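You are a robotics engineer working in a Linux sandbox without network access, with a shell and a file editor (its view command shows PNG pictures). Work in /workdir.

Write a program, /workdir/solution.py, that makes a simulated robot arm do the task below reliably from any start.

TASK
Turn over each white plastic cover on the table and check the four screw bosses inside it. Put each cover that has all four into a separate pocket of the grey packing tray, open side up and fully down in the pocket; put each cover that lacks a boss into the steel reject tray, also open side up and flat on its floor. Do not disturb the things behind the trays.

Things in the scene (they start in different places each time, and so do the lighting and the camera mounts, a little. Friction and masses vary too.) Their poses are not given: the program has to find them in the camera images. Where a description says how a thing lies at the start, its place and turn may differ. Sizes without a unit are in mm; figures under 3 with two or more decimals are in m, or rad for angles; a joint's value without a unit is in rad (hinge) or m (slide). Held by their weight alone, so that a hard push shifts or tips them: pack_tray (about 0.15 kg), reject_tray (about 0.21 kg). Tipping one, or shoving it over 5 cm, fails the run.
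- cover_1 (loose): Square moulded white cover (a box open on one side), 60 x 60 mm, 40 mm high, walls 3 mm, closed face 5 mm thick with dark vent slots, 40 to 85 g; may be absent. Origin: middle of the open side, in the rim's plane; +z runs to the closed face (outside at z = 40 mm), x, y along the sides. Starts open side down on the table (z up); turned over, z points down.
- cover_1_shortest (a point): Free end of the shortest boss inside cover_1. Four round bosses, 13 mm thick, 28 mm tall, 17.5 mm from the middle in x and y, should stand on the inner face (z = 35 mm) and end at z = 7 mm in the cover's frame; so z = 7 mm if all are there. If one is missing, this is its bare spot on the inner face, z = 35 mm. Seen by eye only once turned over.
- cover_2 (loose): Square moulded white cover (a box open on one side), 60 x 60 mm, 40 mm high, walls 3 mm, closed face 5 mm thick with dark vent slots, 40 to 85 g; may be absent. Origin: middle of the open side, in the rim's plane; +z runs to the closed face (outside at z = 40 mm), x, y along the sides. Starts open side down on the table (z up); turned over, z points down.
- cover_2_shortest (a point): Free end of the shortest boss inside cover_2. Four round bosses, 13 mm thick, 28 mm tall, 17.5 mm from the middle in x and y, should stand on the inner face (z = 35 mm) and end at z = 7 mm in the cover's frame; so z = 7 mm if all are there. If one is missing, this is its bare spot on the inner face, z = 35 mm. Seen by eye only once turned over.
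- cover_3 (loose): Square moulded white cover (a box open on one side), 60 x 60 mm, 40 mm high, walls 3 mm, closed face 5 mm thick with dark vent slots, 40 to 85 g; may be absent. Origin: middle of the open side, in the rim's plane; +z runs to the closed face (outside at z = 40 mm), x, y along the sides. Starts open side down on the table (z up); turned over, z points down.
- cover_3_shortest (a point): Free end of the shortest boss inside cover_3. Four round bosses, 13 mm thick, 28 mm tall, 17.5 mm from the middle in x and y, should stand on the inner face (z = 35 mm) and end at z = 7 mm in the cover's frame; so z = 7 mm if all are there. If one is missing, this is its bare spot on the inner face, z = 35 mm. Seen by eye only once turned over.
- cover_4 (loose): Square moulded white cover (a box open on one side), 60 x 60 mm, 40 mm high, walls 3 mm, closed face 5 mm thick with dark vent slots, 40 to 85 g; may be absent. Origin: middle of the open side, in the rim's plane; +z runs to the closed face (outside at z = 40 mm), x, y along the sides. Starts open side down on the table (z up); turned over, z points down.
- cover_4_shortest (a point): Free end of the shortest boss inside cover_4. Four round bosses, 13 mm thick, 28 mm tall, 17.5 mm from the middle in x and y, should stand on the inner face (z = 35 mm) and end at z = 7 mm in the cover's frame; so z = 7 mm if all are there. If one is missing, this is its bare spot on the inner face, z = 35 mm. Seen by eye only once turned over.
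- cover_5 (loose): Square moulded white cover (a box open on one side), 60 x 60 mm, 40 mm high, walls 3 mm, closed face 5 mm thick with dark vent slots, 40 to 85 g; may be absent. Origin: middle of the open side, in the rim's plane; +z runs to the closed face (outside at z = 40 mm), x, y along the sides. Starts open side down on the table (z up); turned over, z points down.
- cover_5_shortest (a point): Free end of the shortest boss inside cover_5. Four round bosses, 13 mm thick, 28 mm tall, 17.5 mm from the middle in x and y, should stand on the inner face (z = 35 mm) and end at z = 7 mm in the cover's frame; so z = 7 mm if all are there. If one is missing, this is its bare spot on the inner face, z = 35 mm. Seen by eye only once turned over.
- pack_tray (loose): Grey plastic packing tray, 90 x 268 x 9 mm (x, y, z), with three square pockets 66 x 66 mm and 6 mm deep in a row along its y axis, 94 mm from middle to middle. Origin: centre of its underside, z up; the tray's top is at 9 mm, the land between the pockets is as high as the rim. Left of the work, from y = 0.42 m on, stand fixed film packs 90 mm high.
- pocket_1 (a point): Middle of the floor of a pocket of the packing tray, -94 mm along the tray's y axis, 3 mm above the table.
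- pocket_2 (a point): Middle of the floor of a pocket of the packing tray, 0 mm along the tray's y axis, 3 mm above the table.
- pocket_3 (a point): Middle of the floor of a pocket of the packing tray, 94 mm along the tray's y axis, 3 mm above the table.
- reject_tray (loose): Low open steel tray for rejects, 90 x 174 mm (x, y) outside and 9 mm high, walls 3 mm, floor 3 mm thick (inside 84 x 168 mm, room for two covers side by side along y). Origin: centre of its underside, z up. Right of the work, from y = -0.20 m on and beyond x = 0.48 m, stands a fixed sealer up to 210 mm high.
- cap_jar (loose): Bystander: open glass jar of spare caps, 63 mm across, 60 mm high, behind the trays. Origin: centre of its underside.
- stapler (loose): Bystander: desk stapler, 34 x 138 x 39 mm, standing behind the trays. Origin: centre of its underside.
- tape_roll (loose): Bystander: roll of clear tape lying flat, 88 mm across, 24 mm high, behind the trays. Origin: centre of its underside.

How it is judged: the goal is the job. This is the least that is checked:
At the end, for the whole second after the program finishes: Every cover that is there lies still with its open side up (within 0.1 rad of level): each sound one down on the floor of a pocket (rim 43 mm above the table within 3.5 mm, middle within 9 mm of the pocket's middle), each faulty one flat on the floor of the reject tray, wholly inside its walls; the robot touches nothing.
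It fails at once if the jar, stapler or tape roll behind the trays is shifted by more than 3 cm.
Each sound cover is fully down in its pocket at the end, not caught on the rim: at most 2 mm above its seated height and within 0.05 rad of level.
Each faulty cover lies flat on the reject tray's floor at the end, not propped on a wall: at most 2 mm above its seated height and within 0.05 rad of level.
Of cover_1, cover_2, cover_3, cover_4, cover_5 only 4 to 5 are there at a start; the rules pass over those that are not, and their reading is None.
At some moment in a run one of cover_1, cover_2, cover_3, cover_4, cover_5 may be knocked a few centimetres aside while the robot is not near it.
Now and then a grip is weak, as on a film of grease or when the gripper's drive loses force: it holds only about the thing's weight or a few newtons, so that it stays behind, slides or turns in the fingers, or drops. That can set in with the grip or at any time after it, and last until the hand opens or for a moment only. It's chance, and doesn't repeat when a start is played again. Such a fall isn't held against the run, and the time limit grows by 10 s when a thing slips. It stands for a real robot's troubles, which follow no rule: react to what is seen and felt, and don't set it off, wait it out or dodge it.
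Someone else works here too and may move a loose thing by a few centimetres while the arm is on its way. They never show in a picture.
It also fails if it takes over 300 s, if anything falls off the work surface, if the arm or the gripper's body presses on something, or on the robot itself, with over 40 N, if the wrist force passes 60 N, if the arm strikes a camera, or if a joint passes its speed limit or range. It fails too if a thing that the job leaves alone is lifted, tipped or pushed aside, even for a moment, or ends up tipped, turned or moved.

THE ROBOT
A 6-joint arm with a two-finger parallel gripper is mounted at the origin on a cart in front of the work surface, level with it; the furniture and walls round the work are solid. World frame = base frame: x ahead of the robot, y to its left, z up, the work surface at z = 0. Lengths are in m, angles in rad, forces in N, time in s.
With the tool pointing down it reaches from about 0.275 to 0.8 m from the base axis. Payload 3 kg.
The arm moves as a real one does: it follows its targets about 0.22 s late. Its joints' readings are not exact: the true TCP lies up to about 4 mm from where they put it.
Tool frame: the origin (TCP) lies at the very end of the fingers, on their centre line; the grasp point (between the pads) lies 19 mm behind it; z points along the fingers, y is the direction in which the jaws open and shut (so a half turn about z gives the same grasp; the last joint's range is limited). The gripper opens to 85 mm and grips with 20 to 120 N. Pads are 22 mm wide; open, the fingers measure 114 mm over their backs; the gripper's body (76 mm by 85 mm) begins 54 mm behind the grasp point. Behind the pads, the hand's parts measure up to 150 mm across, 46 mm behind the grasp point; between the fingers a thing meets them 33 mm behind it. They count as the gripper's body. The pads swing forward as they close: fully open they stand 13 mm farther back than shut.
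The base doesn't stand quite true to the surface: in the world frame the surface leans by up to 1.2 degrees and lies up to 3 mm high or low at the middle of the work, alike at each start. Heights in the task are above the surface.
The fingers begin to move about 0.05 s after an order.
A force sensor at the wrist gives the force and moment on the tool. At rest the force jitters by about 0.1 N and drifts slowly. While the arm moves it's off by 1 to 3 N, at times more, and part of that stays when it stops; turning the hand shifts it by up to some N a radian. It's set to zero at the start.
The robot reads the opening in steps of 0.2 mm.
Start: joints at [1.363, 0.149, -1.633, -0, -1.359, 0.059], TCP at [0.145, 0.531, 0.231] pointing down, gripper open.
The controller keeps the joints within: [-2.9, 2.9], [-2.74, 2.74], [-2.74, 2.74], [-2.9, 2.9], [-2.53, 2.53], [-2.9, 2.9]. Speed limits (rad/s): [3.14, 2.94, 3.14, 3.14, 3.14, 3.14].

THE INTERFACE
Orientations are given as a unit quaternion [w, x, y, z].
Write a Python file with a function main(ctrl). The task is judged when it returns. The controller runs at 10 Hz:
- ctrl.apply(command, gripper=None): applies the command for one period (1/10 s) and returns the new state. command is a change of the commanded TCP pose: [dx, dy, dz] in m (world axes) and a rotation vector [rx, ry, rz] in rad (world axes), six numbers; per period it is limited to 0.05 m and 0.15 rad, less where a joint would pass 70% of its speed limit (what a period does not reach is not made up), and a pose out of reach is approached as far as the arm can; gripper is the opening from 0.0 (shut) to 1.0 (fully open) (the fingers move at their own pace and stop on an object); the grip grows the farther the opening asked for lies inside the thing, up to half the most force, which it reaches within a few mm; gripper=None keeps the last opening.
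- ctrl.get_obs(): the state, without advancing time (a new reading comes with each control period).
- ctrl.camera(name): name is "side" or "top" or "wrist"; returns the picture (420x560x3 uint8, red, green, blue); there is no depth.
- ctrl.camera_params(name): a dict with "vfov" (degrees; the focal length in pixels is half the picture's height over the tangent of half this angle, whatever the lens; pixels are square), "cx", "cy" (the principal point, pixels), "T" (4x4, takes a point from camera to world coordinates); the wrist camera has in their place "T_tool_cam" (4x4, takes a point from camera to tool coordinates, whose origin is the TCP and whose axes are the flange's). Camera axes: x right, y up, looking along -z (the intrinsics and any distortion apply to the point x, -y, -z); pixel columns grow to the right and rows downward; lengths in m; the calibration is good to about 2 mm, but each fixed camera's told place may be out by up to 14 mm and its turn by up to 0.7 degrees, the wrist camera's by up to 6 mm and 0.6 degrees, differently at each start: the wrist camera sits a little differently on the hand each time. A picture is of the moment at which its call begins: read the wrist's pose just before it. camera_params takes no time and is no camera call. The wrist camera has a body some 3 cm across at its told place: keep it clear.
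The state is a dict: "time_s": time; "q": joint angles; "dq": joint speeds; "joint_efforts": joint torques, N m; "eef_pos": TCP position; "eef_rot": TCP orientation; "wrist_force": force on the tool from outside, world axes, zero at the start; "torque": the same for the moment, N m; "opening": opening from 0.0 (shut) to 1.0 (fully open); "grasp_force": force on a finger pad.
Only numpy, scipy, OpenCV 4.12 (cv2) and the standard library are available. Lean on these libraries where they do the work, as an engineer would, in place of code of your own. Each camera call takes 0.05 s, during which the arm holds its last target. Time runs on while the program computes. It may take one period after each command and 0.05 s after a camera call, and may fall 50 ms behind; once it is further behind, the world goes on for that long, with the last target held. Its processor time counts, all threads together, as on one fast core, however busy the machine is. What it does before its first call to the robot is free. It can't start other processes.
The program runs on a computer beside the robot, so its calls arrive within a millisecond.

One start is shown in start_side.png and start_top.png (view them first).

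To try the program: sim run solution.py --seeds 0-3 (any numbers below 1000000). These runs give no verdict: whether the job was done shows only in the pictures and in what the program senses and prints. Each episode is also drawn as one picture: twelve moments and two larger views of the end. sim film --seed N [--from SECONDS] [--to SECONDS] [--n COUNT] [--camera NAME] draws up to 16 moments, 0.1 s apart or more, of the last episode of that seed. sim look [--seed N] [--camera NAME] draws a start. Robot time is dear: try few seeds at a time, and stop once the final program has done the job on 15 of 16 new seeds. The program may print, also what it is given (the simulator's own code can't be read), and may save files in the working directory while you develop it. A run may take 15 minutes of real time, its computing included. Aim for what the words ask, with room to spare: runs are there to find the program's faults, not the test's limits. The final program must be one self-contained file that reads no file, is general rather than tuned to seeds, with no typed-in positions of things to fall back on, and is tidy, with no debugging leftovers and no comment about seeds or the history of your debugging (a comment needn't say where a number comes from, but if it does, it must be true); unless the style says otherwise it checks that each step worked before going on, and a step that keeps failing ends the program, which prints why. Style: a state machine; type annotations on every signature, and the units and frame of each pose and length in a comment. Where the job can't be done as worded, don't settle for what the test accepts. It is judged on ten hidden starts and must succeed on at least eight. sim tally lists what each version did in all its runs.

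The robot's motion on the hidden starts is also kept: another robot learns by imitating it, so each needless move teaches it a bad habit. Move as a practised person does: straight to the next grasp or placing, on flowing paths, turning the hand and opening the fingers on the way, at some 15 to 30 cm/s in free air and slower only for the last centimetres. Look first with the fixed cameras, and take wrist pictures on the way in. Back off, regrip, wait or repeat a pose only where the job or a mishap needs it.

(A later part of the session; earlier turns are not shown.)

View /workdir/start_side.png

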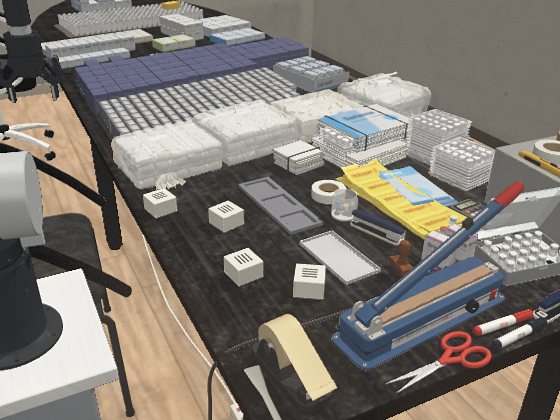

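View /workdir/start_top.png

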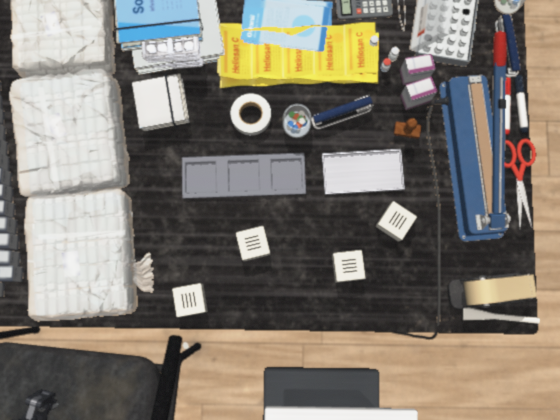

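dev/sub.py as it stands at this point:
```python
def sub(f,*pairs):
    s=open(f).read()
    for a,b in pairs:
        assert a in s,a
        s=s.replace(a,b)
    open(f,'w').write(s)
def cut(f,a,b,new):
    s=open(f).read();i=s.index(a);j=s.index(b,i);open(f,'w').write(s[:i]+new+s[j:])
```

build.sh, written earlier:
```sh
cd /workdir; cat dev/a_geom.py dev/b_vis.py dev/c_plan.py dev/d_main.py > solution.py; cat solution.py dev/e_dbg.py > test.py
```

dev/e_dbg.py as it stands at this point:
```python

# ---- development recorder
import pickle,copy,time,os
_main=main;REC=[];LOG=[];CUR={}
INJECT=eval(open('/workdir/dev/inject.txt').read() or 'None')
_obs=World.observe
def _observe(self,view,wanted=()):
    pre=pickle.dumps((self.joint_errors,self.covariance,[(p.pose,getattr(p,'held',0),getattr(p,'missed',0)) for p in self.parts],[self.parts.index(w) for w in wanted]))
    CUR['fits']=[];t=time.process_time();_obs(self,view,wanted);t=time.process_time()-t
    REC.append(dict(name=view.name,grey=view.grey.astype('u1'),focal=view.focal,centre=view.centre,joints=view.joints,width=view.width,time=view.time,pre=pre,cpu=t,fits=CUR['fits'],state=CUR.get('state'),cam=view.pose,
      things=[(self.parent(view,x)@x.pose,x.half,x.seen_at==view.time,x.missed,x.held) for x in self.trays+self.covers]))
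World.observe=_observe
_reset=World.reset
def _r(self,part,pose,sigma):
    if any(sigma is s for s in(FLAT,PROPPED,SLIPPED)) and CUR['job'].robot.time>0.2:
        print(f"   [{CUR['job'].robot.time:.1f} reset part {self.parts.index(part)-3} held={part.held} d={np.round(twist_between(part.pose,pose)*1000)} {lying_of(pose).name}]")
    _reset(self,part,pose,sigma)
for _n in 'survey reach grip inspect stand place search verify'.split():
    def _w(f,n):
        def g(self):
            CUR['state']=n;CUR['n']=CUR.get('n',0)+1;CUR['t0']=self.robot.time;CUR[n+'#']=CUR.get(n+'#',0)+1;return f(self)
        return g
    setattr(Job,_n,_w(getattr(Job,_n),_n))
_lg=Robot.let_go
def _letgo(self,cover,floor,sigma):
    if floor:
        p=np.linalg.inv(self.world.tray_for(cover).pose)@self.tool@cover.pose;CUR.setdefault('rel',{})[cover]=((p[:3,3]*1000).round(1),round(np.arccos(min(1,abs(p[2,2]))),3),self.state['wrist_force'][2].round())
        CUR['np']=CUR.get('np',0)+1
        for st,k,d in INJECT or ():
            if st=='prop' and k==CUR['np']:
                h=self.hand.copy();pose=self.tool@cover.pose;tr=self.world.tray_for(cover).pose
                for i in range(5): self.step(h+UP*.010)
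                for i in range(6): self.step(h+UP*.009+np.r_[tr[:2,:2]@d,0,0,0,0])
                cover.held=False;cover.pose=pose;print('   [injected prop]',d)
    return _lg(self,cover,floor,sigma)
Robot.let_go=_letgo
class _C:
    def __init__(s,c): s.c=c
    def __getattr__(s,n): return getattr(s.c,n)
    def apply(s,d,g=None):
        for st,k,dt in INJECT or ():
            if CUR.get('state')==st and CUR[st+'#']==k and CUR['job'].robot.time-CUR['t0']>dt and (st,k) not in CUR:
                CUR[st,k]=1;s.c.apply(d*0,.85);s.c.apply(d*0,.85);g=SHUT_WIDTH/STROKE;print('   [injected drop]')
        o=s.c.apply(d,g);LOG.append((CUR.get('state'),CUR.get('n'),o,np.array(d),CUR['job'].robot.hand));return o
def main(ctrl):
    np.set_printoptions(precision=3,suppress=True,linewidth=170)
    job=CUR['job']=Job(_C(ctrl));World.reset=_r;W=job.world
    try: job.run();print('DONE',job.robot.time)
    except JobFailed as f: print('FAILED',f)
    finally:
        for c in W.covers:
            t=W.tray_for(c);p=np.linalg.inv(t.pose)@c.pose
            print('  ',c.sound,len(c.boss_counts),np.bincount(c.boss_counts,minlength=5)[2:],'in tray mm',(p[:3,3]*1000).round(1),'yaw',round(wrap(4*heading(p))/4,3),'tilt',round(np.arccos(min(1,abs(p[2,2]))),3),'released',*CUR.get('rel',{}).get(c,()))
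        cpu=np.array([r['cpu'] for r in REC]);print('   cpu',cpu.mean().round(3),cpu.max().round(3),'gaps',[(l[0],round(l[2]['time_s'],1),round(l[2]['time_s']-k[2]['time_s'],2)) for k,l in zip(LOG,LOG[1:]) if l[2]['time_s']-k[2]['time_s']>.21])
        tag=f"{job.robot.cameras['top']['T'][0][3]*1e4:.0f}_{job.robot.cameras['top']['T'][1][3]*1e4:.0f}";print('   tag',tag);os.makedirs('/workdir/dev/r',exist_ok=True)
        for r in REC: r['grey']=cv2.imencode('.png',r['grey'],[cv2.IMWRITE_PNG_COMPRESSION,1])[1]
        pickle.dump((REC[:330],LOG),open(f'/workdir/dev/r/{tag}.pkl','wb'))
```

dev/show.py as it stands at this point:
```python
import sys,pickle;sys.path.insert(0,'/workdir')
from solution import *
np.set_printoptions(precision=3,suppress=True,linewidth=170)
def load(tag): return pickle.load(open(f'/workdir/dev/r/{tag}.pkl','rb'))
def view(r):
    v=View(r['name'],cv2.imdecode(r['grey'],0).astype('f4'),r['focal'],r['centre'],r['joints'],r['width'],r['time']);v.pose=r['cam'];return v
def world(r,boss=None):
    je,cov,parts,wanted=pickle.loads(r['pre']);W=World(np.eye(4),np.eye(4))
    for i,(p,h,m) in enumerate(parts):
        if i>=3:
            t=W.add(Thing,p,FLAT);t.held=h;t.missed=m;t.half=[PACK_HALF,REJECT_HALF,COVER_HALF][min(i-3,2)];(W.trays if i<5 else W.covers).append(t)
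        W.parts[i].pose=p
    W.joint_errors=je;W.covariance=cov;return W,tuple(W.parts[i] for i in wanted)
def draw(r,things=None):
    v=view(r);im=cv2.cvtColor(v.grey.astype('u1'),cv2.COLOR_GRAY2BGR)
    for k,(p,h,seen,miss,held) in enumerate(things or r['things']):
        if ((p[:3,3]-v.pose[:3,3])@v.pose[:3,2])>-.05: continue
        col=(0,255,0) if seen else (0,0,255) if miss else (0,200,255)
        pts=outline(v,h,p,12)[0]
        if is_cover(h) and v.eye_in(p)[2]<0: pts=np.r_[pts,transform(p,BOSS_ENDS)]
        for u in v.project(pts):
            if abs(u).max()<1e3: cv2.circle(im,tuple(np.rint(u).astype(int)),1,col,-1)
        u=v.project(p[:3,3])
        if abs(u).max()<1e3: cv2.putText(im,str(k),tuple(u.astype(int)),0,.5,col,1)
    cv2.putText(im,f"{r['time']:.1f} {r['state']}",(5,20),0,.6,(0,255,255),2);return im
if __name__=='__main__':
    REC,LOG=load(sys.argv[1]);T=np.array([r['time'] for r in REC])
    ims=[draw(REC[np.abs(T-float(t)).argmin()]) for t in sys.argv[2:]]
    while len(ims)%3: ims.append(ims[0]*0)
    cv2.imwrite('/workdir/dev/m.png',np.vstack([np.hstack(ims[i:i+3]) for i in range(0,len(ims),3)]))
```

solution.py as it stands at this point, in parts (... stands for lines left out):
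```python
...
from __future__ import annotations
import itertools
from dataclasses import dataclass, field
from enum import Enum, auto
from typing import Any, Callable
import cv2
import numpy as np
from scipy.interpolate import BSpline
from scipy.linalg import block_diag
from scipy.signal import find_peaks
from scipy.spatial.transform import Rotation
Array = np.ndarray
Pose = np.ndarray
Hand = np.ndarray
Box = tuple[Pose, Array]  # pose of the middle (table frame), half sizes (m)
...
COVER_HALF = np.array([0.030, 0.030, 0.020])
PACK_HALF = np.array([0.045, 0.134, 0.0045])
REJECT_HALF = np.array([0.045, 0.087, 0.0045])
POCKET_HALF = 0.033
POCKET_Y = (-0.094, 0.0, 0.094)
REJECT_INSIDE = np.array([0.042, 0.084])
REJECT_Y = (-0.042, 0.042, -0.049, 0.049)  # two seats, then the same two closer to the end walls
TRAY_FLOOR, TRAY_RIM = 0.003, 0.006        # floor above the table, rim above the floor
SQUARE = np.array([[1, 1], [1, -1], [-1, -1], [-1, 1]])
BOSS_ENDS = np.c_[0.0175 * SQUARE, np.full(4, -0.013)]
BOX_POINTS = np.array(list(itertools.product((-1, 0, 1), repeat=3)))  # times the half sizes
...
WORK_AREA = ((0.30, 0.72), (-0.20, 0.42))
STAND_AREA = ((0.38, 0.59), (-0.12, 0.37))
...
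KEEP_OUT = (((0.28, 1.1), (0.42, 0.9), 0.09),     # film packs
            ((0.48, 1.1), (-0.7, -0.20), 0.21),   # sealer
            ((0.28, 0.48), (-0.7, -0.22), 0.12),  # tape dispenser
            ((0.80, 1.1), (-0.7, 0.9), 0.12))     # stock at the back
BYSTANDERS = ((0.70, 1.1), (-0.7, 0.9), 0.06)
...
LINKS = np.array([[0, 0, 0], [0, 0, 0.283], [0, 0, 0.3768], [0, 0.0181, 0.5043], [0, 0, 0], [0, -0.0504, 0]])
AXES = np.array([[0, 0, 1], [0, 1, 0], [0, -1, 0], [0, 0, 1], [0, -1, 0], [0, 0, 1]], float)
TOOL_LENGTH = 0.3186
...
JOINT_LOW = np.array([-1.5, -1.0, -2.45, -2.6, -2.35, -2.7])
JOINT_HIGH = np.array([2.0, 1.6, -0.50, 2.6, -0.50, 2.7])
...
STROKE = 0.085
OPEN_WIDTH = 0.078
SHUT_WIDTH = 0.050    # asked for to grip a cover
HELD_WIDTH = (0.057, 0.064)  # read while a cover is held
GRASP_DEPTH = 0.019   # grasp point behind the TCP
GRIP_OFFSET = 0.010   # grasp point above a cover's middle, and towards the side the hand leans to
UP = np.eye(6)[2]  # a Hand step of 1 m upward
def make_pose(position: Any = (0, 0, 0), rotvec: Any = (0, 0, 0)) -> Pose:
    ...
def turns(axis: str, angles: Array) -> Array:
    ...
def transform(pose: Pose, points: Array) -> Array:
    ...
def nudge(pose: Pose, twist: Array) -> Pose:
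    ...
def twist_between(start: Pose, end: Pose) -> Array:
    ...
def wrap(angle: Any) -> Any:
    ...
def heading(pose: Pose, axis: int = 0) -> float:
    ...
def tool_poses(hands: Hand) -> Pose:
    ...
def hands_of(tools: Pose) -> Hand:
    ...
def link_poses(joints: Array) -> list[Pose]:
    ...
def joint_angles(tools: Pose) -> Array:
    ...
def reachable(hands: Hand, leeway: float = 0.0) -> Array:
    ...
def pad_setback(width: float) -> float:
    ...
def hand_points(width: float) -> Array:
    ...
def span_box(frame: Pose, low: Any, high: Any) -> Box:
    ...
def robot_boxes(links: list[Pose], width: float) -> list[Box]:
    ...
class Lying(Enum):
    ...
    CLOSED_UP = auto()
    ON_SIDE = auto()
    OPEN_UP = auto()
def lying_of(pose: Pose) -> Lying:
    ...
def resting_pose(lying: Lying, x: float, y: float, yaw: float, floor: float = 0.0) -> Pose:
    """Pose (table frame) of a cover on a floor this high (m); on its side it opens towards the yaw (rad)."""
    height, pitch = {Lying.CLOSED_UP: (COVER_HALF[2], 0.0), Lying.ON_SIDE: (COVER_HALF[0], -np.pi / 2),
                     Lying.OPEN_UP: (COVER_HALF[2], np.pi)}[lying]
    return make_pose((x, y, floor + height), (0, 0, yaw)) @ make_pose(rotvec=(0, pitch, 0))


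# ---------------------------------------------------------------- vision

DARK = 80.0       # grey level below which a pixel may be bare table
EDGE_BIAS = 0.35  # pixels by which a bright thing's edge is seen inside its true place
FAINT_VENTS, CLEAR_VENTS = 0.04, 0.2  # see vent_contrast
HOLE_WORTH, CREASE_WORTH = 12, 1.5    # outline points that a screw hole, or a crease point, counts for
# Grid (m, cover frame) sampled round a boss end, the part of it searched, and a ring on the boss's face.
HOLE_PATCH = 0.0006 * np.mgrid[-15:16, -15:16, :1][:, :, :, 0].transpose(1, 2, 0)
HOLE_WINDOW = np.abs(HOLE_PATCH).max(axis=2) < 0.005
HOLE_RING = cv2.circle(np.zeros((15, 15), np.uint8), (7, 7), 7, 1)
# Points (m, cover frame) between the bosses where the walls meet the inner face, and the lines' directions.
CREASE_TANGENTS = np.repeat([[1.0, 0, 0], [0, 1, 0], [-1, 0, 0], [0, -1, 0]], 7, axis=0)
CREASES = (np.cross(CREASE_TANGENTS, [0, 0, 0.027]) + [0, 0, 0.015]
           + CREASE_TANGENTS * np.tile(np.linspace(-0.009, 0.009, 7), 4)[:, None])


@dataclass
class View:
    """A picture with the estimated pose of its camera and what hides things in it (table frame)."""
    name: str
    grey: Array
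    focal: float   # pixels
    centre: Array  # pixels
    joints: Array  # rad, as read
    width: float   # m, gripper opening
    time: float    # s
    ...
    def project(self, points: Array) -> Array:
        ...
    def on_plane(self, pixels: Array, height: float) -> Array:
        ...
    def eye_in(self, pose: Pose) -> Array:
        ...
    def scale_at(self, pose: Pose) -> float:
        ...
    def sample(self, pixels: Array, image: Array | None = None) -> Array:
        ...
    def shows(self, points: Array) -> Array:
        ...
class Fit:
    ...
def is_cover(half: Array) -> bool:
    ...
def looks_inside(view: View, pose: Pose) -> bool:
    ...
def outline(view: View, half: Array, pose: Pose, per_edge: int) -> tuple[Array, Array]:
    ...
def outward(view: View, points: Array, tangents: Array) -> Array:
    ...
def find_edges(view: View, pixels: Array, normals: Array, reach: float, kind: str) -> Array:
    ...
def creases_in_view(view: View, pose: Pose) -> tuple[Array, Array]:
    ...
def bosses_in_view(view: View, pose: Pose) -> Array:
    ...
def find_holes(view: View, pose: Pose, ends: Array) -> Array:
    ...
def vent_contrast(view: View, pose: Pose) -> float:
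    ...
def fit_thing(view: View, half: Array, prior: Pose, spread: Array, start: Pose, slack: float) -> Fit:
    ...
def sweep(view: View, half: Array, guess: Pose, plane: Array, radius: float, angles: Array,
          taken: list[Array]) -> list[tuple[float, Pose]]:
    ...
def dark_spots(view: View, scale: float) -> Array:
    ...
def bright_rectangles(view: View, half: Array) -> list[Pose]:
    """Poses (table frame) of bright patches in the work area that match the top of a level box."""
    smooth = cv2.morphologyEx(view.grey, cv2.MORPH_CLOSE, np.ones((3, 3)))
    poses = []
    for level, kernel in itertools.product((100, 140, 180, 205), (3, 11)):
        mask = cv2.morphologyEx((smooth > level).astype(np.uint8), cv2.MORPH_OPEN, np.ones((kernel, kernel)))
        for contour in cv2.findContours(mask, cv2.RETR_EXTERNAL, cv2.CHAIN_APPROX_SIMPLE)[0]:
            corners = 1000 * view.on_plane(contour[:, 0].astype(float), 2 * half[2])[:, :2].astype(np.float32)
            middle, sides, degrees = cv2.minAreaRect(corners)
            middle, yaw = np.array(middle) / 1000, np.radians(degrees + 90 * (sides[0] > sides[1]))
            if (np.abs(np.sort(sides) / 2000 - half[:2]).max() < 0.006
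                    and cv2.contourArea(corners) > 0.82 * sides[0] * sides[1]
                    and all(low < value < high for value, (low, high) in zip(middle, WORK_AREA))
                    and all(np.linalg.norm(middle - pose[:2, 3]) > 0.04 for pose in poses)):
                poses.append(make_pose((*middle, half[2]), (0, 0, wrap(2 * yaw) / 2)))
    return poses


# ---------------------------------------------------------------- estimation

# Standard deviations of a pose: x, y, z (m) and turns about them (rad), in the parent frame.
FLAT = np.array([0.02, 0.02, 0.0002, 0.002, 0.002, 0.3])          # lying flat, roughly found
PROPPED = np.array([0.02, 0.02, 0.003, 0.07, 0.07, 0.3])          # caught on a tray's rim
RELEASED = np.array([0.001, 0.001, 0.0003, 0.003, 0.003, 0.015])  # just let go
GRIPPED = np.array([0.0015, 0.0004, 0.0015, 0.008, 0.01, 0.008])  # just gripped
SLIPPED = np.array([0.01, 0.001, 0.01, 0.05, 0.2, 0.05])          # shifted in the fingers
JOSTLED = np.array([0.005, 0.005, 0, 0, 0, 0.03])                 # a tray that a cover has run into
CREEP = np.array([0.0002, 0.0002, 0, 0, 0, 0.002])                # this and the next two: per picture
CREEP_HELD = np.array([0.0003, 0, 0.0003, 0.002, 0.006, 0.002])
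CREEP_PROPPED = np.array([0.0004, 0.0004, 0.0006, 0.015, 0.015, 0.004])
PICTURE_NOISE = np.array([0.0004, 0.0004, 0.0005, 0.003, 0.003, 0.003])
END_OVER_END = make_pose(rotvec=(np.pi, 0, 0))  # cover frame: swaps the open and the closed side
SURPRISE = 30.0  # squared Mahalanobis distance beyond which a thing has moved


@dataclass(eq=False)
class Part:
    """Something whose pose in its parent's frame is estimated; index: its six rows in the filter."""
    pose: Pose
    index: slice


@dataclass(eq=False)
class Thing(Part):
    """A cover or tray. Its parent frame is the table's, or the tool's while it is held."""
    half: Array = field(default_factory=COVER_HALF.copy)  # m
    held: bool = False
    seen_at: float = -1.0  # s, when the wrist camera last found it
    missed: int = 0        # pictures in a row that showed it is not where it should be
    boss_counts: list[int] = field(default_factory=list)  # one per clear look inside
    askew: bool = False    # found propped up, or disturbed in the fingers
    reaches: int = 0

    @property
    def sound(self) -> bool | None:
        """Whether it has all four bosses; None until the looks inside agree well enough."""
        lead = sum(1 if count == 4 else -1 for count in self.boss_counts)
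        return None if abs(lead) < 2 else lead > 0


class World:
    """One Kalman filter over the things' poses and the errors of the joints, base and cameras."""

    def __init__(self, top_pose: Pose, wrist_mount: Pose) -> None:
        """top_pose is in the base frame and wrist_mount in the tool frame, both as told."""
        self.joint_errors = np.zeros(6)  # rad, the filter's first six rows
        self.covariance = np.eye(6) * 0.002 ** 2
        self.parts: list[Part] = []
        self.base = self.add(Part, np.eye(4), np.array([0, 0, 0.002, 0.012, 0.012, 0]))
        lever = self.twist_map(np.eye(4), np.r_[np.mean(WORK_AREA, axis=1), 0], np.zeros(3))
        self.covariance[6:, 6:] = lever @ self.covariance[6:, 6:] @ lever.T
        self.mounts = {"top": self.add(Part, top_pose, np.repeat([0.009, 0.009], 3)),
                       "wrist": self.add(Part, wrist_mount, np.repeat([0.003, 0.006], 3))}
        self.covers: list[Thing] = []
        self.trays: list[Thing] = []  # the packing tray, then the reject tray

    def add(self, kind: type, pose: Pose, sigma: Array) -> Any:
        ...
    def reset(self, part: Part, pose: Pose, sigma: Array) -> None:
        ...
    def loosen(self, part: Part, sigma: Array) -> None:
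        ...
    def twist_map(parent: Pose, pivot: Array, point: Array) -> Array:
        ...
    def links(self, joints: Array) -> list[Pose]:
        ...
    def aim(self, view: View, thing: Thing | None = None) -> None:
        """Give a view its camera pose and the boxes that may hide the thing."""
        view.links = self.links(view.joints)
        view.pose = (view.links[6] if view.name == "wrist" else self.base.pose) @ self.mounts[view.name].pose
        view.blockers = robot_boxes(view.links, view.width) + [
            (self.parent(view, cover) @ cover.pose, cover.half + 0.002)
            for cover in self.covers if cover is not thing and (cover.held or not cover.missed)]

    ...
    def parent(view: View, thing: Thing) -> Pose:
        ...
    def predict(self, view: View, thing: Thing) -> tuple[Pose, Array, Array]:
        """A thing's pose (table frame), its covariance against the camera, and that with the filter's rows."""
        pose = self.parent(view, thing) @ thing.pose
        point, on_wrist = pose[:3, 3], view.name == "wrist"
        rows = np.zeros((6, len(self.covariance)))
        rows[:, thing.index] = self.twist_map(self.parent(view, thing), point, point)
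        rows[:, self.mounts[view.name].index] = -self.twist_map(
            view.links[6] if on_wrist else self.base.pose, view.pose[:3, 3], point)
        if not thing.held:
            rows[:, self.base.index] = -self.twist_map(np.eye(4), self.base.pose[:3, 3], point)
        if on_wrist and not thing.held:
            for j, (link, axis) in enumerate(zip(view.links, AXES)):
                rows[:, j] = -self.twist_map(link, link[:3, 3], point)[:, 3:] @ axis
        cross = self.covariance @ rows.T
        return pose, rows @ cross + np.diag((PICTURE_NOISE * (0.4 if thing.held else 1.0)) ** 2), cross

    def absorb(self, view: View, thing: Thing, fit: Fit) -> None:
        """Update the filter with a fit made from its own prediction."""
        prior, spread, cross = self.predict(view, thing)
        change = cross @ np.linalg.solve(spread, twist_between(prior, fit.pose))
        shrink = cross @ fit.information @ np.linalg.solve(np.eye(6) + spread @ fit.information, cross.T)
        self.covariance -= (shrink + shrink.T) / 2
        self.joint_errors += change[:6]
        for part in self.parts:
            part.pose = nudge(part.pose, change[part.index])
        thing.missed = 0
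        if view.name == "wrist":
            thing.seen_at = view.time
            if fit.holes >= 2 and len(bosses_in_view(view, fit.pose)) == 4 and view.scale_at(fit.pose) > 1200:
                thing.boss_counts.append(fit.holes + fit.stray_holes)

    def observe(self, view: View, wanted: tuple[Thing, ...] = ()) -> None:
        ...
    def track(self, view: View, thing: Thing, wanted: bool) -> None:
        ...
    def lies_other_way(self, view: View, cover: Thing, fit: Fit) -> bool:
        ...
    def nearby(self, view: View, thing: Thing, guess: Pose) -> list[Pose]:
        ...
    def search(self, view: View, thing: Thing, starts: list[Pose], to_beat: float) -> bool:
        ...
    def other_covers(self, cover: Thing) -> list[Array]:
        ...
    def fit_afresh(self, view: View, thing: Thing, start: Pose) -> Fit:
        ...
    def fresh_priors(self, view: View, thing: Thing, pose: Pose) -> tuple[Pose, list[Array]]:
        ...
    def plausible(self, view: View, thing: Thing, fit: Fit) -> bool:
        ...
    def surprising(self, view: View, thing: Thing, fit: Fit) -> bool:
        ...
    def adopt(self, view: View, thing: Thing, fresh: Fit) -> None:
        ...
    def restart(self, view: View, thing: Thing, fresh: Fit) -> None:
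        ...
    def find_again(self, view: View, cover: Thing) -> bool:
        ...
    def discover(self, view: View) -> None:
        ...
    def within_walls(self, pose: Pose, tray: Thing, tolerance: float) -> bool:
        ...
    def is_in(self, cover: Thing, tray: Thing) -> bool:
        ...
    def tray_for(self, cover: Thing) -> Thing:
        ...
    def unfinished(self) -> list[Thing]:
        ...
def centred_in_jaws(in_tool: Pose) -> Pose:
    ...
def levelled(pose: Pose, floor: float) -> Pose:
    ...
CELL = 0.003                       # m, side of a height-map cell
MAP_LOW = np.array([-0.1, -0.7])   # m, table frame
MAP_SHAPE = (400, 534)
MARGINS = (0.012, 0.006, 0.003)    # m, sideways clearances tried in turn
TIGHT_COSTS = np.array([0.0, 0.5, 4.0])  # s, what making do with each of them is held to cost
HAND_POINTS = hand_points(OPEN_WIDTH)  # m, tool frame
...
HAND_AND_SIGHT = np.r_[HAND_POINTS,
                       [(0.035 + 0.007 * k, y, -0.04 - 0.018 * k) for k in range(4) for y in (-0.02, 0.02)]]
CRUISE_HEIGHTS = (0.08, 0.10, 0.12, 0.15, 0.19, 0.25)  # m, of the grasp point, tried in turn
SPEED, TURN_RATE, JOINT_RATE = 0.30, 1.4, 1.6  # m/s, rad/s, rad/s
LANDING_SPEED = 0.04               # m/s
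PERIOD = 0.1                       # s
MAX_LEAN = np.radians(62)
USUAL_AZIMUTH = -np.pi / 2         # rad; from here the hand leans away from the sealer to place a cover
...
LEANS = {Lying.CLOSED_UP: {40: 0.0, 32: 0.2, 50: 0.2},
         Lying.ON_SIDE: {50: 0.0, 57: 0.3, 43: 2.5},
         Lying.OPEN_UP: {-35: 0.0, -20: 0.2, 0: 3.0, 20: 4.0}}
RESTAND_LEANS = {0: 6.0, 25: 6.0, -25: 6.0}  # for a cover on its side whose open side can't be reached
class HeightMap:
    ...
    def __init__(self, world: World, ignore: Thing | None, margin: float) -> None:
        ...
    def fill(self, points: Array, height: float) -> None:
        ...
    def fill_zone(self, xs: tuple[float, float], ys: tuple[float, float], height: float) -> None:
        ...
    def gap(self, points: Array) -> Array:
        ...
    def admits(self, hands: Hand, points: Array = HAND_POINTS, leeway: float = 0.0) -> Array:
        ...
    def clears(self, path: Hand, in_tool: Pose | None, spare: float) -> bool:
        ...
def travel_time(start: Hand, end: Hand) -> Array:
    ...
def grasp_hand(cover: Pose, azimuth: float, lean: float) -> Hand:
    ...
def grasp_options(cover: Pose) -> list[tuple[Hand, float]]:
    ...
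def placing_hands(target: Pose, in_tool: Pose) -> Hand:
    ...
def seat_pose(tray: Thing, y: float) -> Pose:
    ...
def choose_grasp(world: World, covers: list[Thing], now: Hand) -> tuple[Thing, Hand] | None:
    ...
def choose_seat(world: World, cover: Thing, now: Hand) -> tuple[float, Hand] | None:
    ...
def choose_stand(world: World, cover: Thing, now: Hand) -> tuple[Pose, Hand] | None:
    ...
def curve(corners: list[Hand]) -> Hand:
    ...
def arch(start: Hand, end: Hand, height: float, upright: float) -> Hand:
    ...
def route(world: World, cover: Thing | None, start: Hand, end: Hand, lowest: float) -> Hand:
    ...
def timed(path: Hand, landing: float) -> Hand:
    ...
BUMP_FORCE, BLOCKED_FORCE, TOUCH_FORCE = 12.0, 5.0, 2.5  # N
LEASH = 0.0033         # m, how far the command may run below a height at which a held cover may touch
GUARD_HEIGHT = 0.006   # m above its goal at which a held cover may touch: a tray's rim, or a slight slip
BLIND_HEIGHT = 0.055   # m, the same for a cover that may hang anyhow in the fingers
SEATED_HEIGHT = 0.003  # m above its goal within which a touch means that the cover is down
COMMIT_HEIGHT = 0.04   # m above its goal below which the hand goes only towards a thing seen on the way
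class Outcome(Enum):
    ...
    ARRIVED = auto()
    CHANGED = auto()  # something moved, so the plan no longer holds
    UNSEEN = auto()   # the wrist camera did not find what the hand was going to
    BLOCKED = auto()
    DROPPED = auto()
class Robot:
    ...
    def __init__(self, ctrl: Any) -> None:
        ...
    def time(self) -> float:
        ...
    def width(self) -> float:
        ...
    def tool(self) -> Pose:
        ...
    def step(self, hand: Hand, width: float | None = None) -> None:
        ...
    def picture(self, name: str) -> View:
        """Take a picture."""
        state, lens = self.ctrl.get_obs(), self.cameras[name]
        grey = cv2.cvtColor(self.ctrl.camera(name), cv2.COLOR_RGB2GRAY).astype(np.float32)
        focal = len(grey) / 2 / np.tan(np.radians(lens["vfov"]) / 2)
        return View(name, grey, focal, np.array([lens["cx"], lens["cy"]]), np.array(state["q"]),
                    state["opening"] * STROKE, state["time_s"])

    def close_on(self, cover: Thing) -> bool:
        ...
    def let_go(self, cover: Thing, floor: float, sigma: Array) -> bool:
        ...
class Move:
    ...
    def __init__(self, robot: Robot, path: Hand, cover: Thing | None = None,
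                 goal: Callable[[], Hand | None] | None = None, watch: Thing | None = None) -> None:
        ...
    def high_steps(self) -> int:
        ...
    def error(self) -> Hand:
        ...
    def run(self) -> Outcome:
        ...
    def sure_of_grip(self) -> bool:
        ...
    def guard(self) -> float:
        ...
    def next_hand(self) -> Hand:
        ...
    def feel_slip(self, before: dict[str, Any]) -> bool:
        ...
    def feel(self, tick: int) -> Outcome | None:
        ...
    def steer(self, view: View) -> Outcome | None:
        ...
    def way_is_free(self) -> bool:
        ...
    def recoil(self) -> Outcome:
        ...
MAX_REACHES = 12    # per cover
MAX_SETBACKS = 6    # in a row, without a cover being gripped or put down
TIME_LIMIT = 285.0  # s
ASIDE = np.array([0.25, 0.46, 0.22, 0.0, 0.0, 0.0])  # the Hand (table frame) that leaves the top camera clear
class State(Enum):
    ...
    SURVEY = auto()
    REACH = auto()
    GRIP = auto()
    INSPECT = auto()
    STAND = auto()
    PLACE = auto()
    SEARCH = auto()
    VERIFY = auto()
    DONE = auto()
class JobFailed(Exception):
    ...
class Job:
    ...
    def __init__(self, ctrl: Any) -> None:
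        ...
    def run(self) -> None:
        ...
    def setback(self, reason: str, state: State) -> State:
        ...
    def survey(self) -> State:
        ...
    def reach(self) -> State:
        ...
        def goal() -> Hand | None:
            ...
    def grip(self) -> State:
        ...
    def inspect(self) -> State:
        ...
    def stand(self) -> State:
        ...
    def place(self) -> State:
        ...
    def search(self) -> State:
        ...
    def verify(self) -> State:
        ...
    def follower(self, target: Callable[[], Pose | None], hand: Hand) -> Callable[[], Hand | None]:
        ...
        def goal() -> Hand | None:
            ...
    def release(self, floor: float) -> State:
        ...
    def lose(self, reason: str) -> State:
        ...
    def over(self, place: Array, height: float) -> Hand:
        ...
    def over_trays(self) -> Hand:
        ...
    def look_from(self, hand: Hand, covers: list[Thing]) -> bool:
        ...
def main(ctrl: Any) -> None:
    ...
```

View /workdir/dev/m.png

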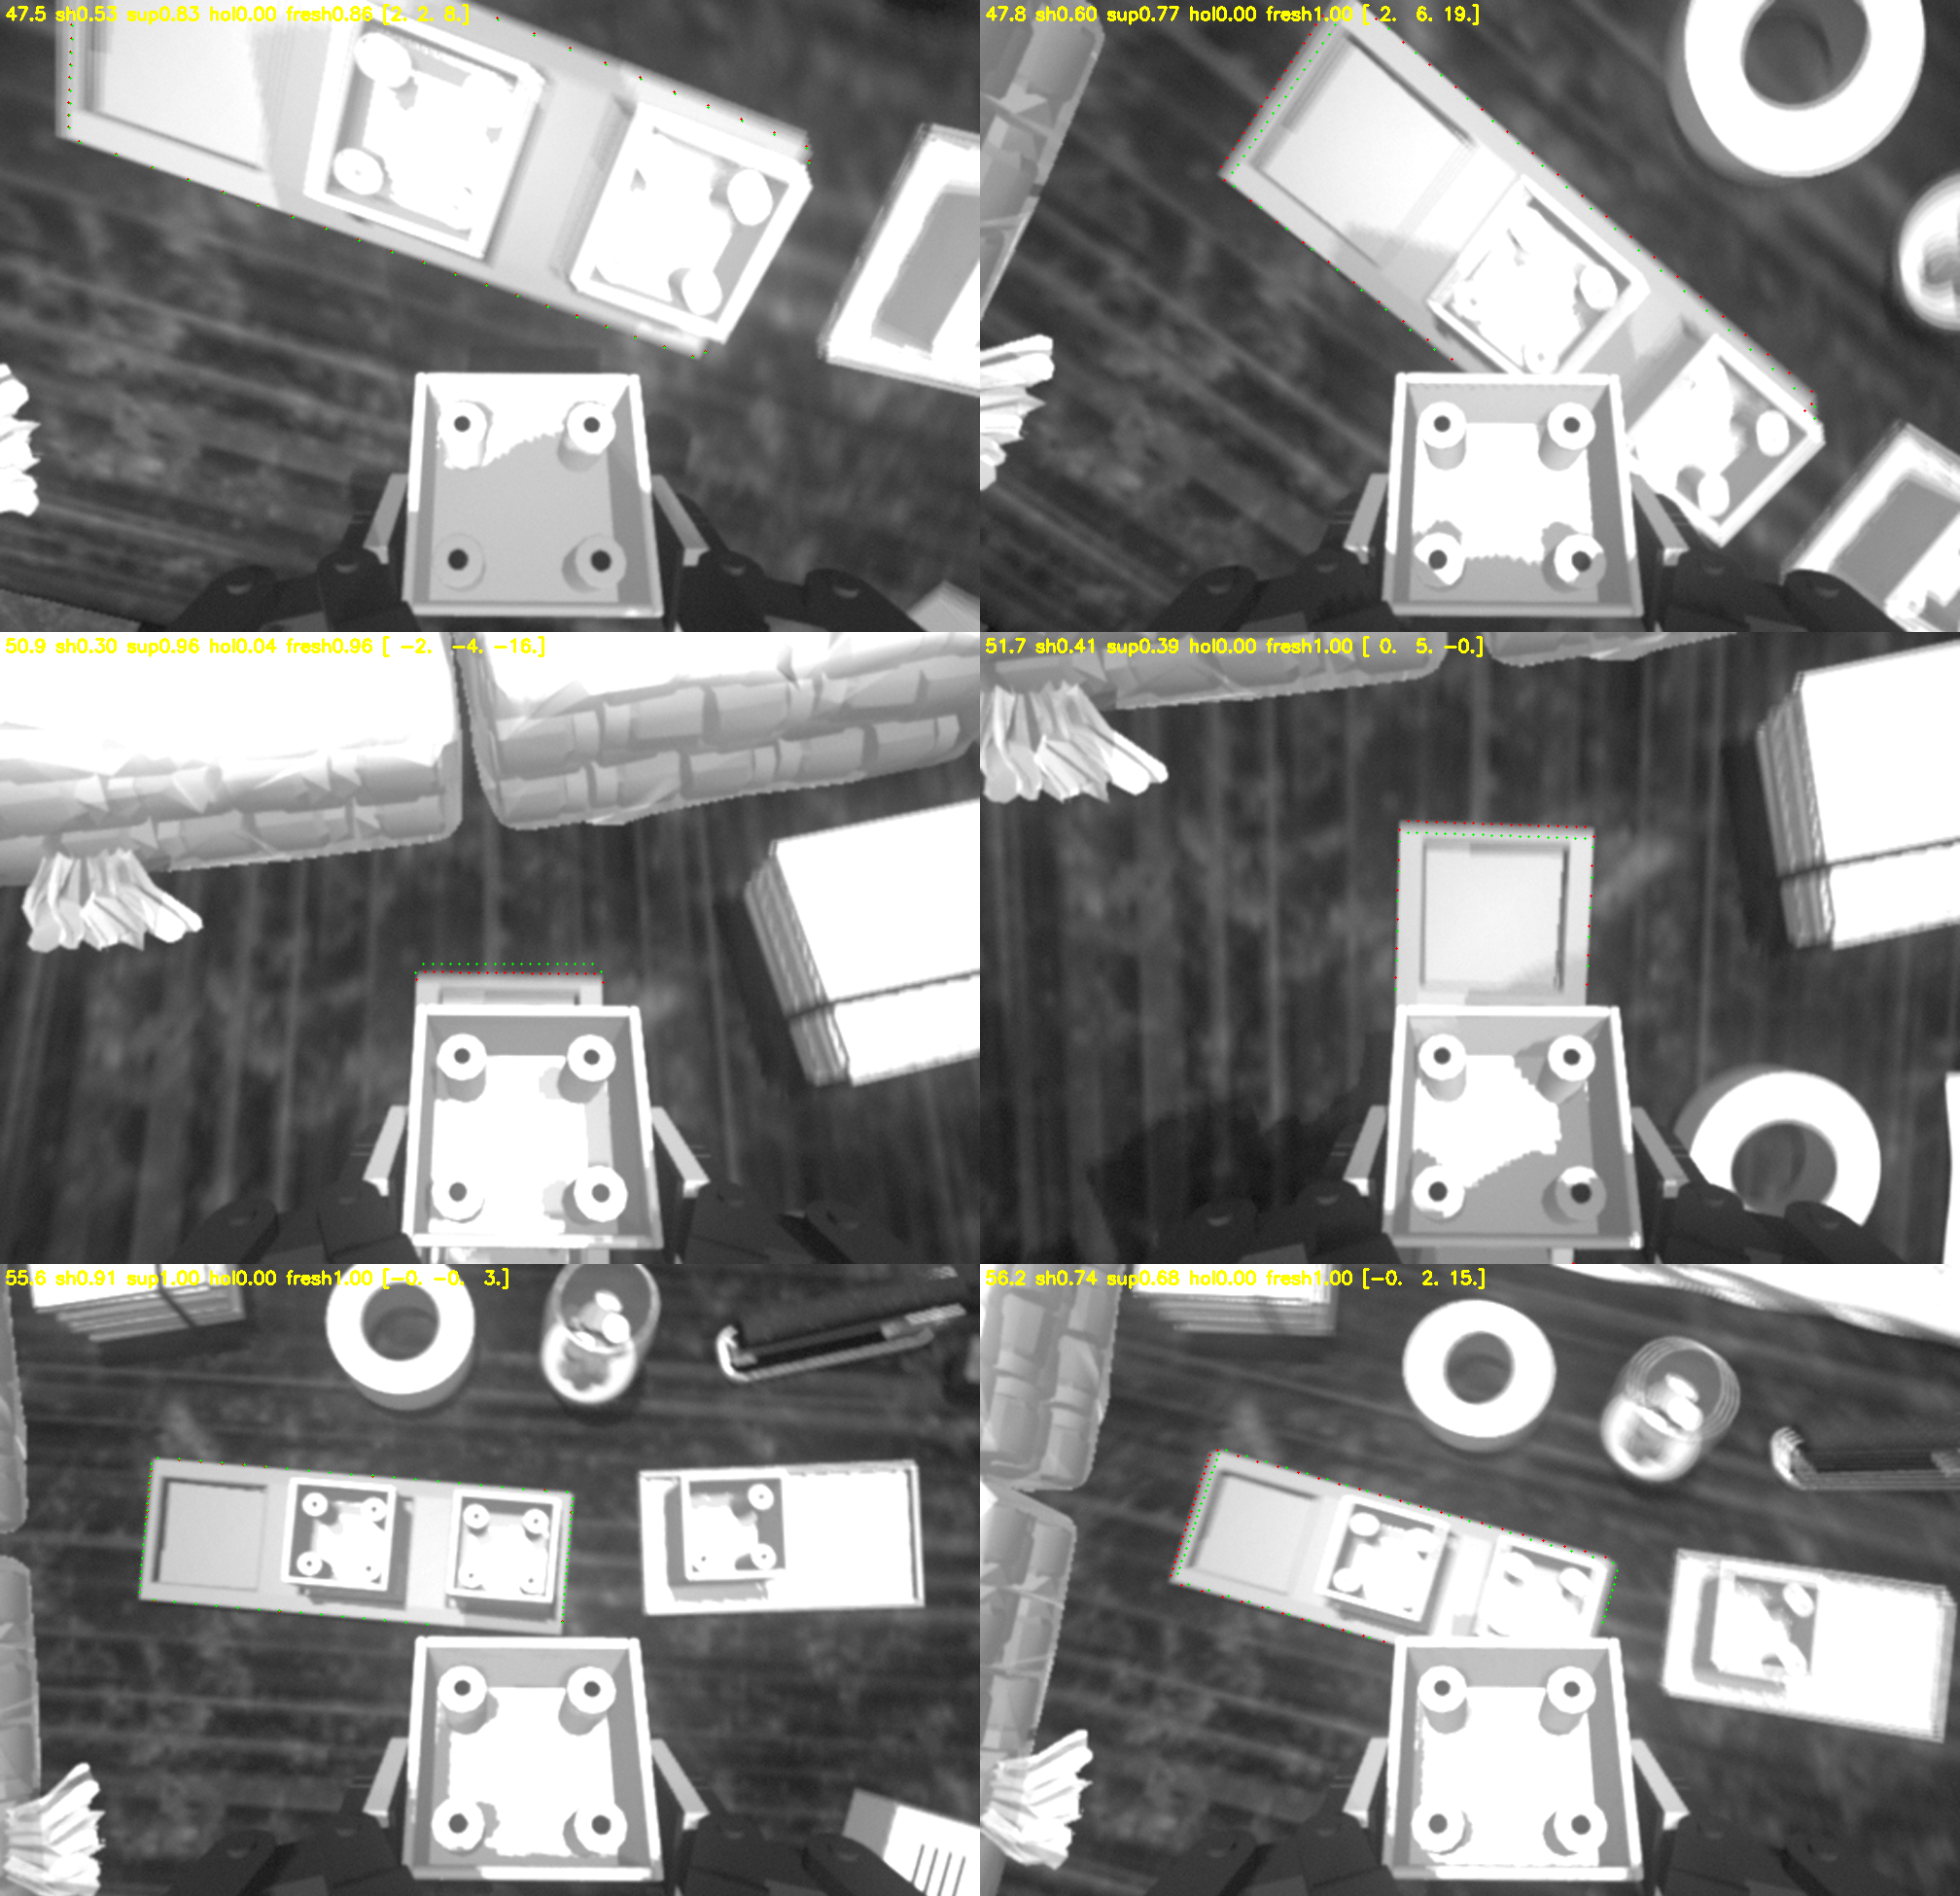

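```bash
cd /workdir/dev && export OPENBLAS_NUM_THREADS=1 && mkdir -p bak && cp [a-e]_*.py ../solution.py bak/ && cat > e3.py <<'E'
from sub import *
sub('b_vis.py',("""    joints: Array  # rad, as read
""","""    joints: Array  # rad, as read
    speeds: Array  # rad/s, of the joints
"""),
('''things' poses and the errors of the joints, base and cameras."""''','''things' poses and the errors of the joints, base and cameras.

    Motion blur trails behind the moment of a picture, so that it seems to have been taken a little earlier.
    This lag is estimated too.
    """'''),
("""        self.covariance = np.eye(6) * 0.002 ** 2
""","""        self.lag = 0.004                 # s, its seventh
        self.covariance = np.diag([0.002] * 6 + [0.005]) ** 2
"""),
("self.covariance[6:, 6:] = lever @ self.covariance[6:, 6:] @ lever.T","self.covariance[7:, 7:] = lever @ self.covariance[7:, 7:] @ lever.T"),
("view.links = self.links(view.joints)","view.links = self.links(view.joints - self.lag * view.speeds)"),
("""        cross = self.covariance @ rows.T
        return pose, rows @ cross + np.diag((PICTURE_NOISE * (0.4 if thing.held else 1.0)) ** 2), cross
""","""            rows[:, 6] = -rows[:, :6] @ view.speeds
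        cross, smear = self.covariance @ rows.T, rows[:, 6] * (0.002 + 0.5 * abs(self.lag))
        noise = np.diag((PICTURE_NOISE * (0.4 if thing.held else 1.0)) ** 2) + np.outer(smear, smear)
        return pose, rows @ cross + noise, cross
"""),
("""        self.joint_errors += change[:6]
""","""        self.joint_errors += change[:6]
        self.lag += change[6]
"""))
sub('d_main.py',("""np.array(state["q"]),
                    state["opening"]""","""np.array(state["q"]),
                    np.array(state["dq"]), state["opening"]"""))
sub('e_dbg.py',("pickle.dumps((self.joint_errors,self.covariance,","pickle.dumps((np.r_[self.joint_errors,self.lag],self.covariance,"),("print('   tag',tag)","print('   tag',tag,'lag',round(W.lag,4))"))
sub('show.py',("def load(tag): return pickle.load(open(f'/workdir/dev/r/{tag}.pkl','rb'))","""def load(tag):
    REC,LOG=pickle.load(open(f'/workdir/dev/r/{tag}.pkl','rb'));T=np.array([l[2]['time_s'] for l in LOG])
    for r in REC:
        i=np.abs(T-r['time']).argmin();r['dq']=np.array(LOG[i][2]['dq'])*(r['time']>0.05)
    return REC,LOG"""),("r['joints'],r['width']","r['joints'],r['dq'],r['width']"),
("W.joint_errors=je;W.covariance=cov;","""
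    if len(je)==6: cov=np.insert(np.insert(cov,6,0,0),6,0,1);cov[6,6]=.005**2
    else: W.lag=je[6]
    W.joint_errors=je[:6];W.covariance=cov;""".lstrip('\n ')))
E
python3 e3.py && sh build.sh && cat > rp2.py <<'E'
from show import *
def replay(tag):
    REC,LOG=load(tag);W,_=world(REC[0]);st=[];rel=[];n=[0];lags=[]
    if len(sys.argv)>1 and sys.argv[1]=='off': W.lag=0.0;W.covariance[6,6]=0
    def restart(view,t,fit): n[0]+=1;World.restart(W,view,t,fit)
    def absorb(view,t,fit):
        p,s,_=W.predict(view,t);c=twist_between(p,fit.pose)
        if not t.held and view.time>8: st.append((c@np.linalg.solve(s,c),fit.support,np.linalg.norm(c[:3])*1e3))
        World.absorb(W,view,t,fit)
    W.restart=restart;W.absorb=absorb;ty=[]
    for r in REC:
        W0,wanted=world(r)
        for a,b in zip(W.covers,W0.covers):
            if a.held!=b.held:
                a.held=b.held;a.missed=b.missed;a.askew&=a.held;W.reset(a,b.pose,GRIPPED if b.held else RELEASED)
        v=view(r);W.observe(v,tuple(W.parts[W0.parts.index(w)] for w in wanted));lags.append(W.lag)
        if v.time>9: ty.append(W.trays[0].pose[:2,3]*1e3)
    st=np.array(st);ty=np.array(ty);print(tag,'lag',np.array(lags)[[10,20,40,100,-1]]*1e3,'maha',np.percentile(st[:,0],[50,90,99]),'mm',np.percentile(st[:,2],[50,90]),'sup',np.percentile(st[:,1],[5,25]),'restarts',n[0],'tray range',np.ptp(ty,axis=0),ty.std(0))
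for t in '3490_1427 3528_1443 3754_1501 3687_1392 3830_1392 3793_1471 3562_1462 3604_1295 3747_1548 3864_1526 3785_1364 3768_1354 3619_1417 3589_1459'.split(): replay(t)
E
python3 rp2.py off > o1 & python3 rp2.py on > o2; wait; cat o1; echo; cat o2
```

```text
3490_1427 lag [0. 0. 0. 0. 0.] maha [1.613 5.436 9.273] mm [0.653 1.448] sup [0.683 0.883] restarts 5 tray range [2.651 7.177] [0.523 1.892]
3528_1443 lag [0. 0. 0. 0. 0.] maha [ 1.999  6.226 14.61 ] mm [0.81  1.695] sup [0.667 0.875] restarts 3 tray range [2.064 3.299] [0.474 0.634]
3754_1501 lag [0. 0. 0. 0. 0.] maha [0.295 1.178 4.646] mm [0.231 0.549] sup [0.871 1.   ] restarts 1 tray range [1.209 2.524] [0.386 0.658]
3687_1392 lag [0. 0. 0. 0. 0.] maha [0.639 2.158 4.134] mm [0.391 0.938] sup [0.846 0.974] restarts 3 tray range [1.489 1.478] [0.297 0.468]
3830_1392 lag [0. 0. 0. 0. 0.] maha [0.267 0.985 3.445] mm [0.223 0.52 ] sup [0.836 0.975] restarts 3 tray range [1.119 1.467] [0.257 0.331]
3793_1471 lag [0. 0. 0. 0. 0.] maha [0.283 0.945 3.28 ] mm [0.23  0.497] sup [0.867 0.983] restarts 0 tray range [1.039 1.317] [0.215 0.367]
3562_1462 lag [0. 0. 0. 0. 0.] maha [0.283 0.959 2.894] mm [0.218 0.449] sup [0.87 0.98] restarts 2 tray range [0.894 1.356] [0.267 0.418]
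3604_1295 lag [0. 0. 0. 0. 0.] maha [0.244 0.979 2.839] mm [0.202 0.478] sup [0.86  0.978] restarts 4 tray range [1.24  1.905] [0.301 0.363]
3747_1548 lag [0. 0. 0. 0. 0.] maha [0.293 1.01  4.427] mm [0.232 0.497] sup [0.869 0.979] restarts 3 tray range [0.491 1.182] [0.144 0.284]
3864_1526 lag [0. 0. 0. 0. 0.] maha [0.218 0.77  1.778] mm [0.204 0.448] sup [0.876 0.973] restarts 2 tray range [0.74  0.736] [0.16  0.176]
3785_1364 lag [0. 0. 0. 0. 0.] maha [0.347 1.242 5.778] mm [0.272 0.62 ] sup [0.823 0.975] restarts 3 tray range [1.694 2.501] [0.266 0.669]
3768_1354 lag [0. 0. 0. 0. 0.] maha [0.283 0.85  1.882] mm [0.241 0.489] sup [0.792 0.978] restarts 0 tray range [0.632 2.099] [0.14  0.613]
3619_1417 lag [0. 0. 0. 0. 0.] maha [0.251 0.955 3.066] mm [0.221 0.496] sup [0.8   0.967] restarts 2 tray range [1.142 0.785] [0.317 0.249]
3589_1459 lag [0. 0. 0. 0. 0.] maha [0.809 2.294 6.799] mm [0.451 1.001] sup [0.85  0.991] restarts 4 tray range [3.568 1.868] [0.832 0.485]

3490_1427 lag [ 2.935 12.031 12.032 11.956 12.053] maha [ 0.639  2.601 14.133] mm [0.472 1.863] sup [0.705 0.913] restarts 3 tray range [2.645 3.625] [0.46  0.964]
3528_1443 lag [ 9.466 12.87  11.839 10.626 10.004] maha [0.58  2.397 7.114] mm [0.506 1.399] sup [0.771 0.929] restarts 3 tray range [2.222 2.544] [0.524 0.388]
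3754_1501 lag [ 0.442  0.154  0.286 -0.022  0.016] maha [0.299 1.168 4.631] mm [0.233 0.554] sup [0.87 1.  ] restarts 1 tray range [1.189 2.565] [0.381 0.665]
3687_1392 lag [3.828 3.772 3.704 3.841 3.876] maha [0.29  0.934 2.493] mm [0.248 0.58 ] sup [0.841 0.981] restarts 3 tray range [1.173 1.374] [0.261 0.392]
3830_1392 lag [2.211 1.029 0.578 0.283 0.007] maha [0.278 1.009 3.509] mm [0.231 0.532] sup [0.833 0.974] restarts 3 tray range [1.238 1.375] [0.294 0.316]
3793_1471 lag [1.927 0.427 0.665 0.189 0.149] maha [0.278 0.938 2.873] mm [0.231 0.488] sup [0.874 0.983] restarts 0 tray range [0.962 1.284] [0.202 0.357]
3562_1462 lag [ 2.956  0.019  0.365 -0.031 -0.019] maha [0.29 0.98 2.93] mm [0.213 0.458] sup [0.861 0.98 ] restarts 2 tray range [0.882 1.345] [0.263 0.421]
3604_1295 lag [1.556 0.5   0.432 0.044 0.107] maha [0.247 0.931 2.646] mm [0.202 0.489] sup [0.853 0.978] restarts 4 tray range [1.265 1.978] [0.301 0.372]
3747_1548 lag [0.836 0.942 0.575 0.163 0.086] maha [0.294 1.047 4.367] mm [0.236 0.51 ] sup [0.869 0.979] restarts 3 tray range [0.507 1.15 ] [0.145 0.278]
3864_1526 lag [1.732 0.56  0.417 0.276 0.174] maha [0.216 0.783 1.805] mm [0.21  0.447] sup [0.876 0.975] restarts 2 tray range [0.748 0.746] [0.164 0.177]
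3785_1364 lag [2.607 1.771 0.512 0.414 0.489] maha [0.371 1.274 5.642] mm [0.275 0.629] sup [0.835 0.975] restarts 3 tray range [1.804 2.697] [0.267 0.693]
3768_1354 lag [0.702 0.372 0.705 0.26  0.32 ] maha [0.297 0.815 1.895] mm [0.248 0.482] sup [0.792 0.982] restarts 0 tray range [0.709 2.079] [0.145 0.614]
3619_1417 lag [1.124 0.011 0.086 0.142 0.063] maha [0.248 0.943 3.077] mm [0.222 0.495] sup [0.809 0.967] restarts 2 tray range [1.148 0.817] [0.32  0.253]
3589_1459 lag [3.368 3.635 4.239 4.461 4.448] maha [0.318 1.232 5.039] mm [0.272 0.629] sup [0.851 0.991] restarts 4 tray range [3.158 1.823] [0.692 0.464]
```

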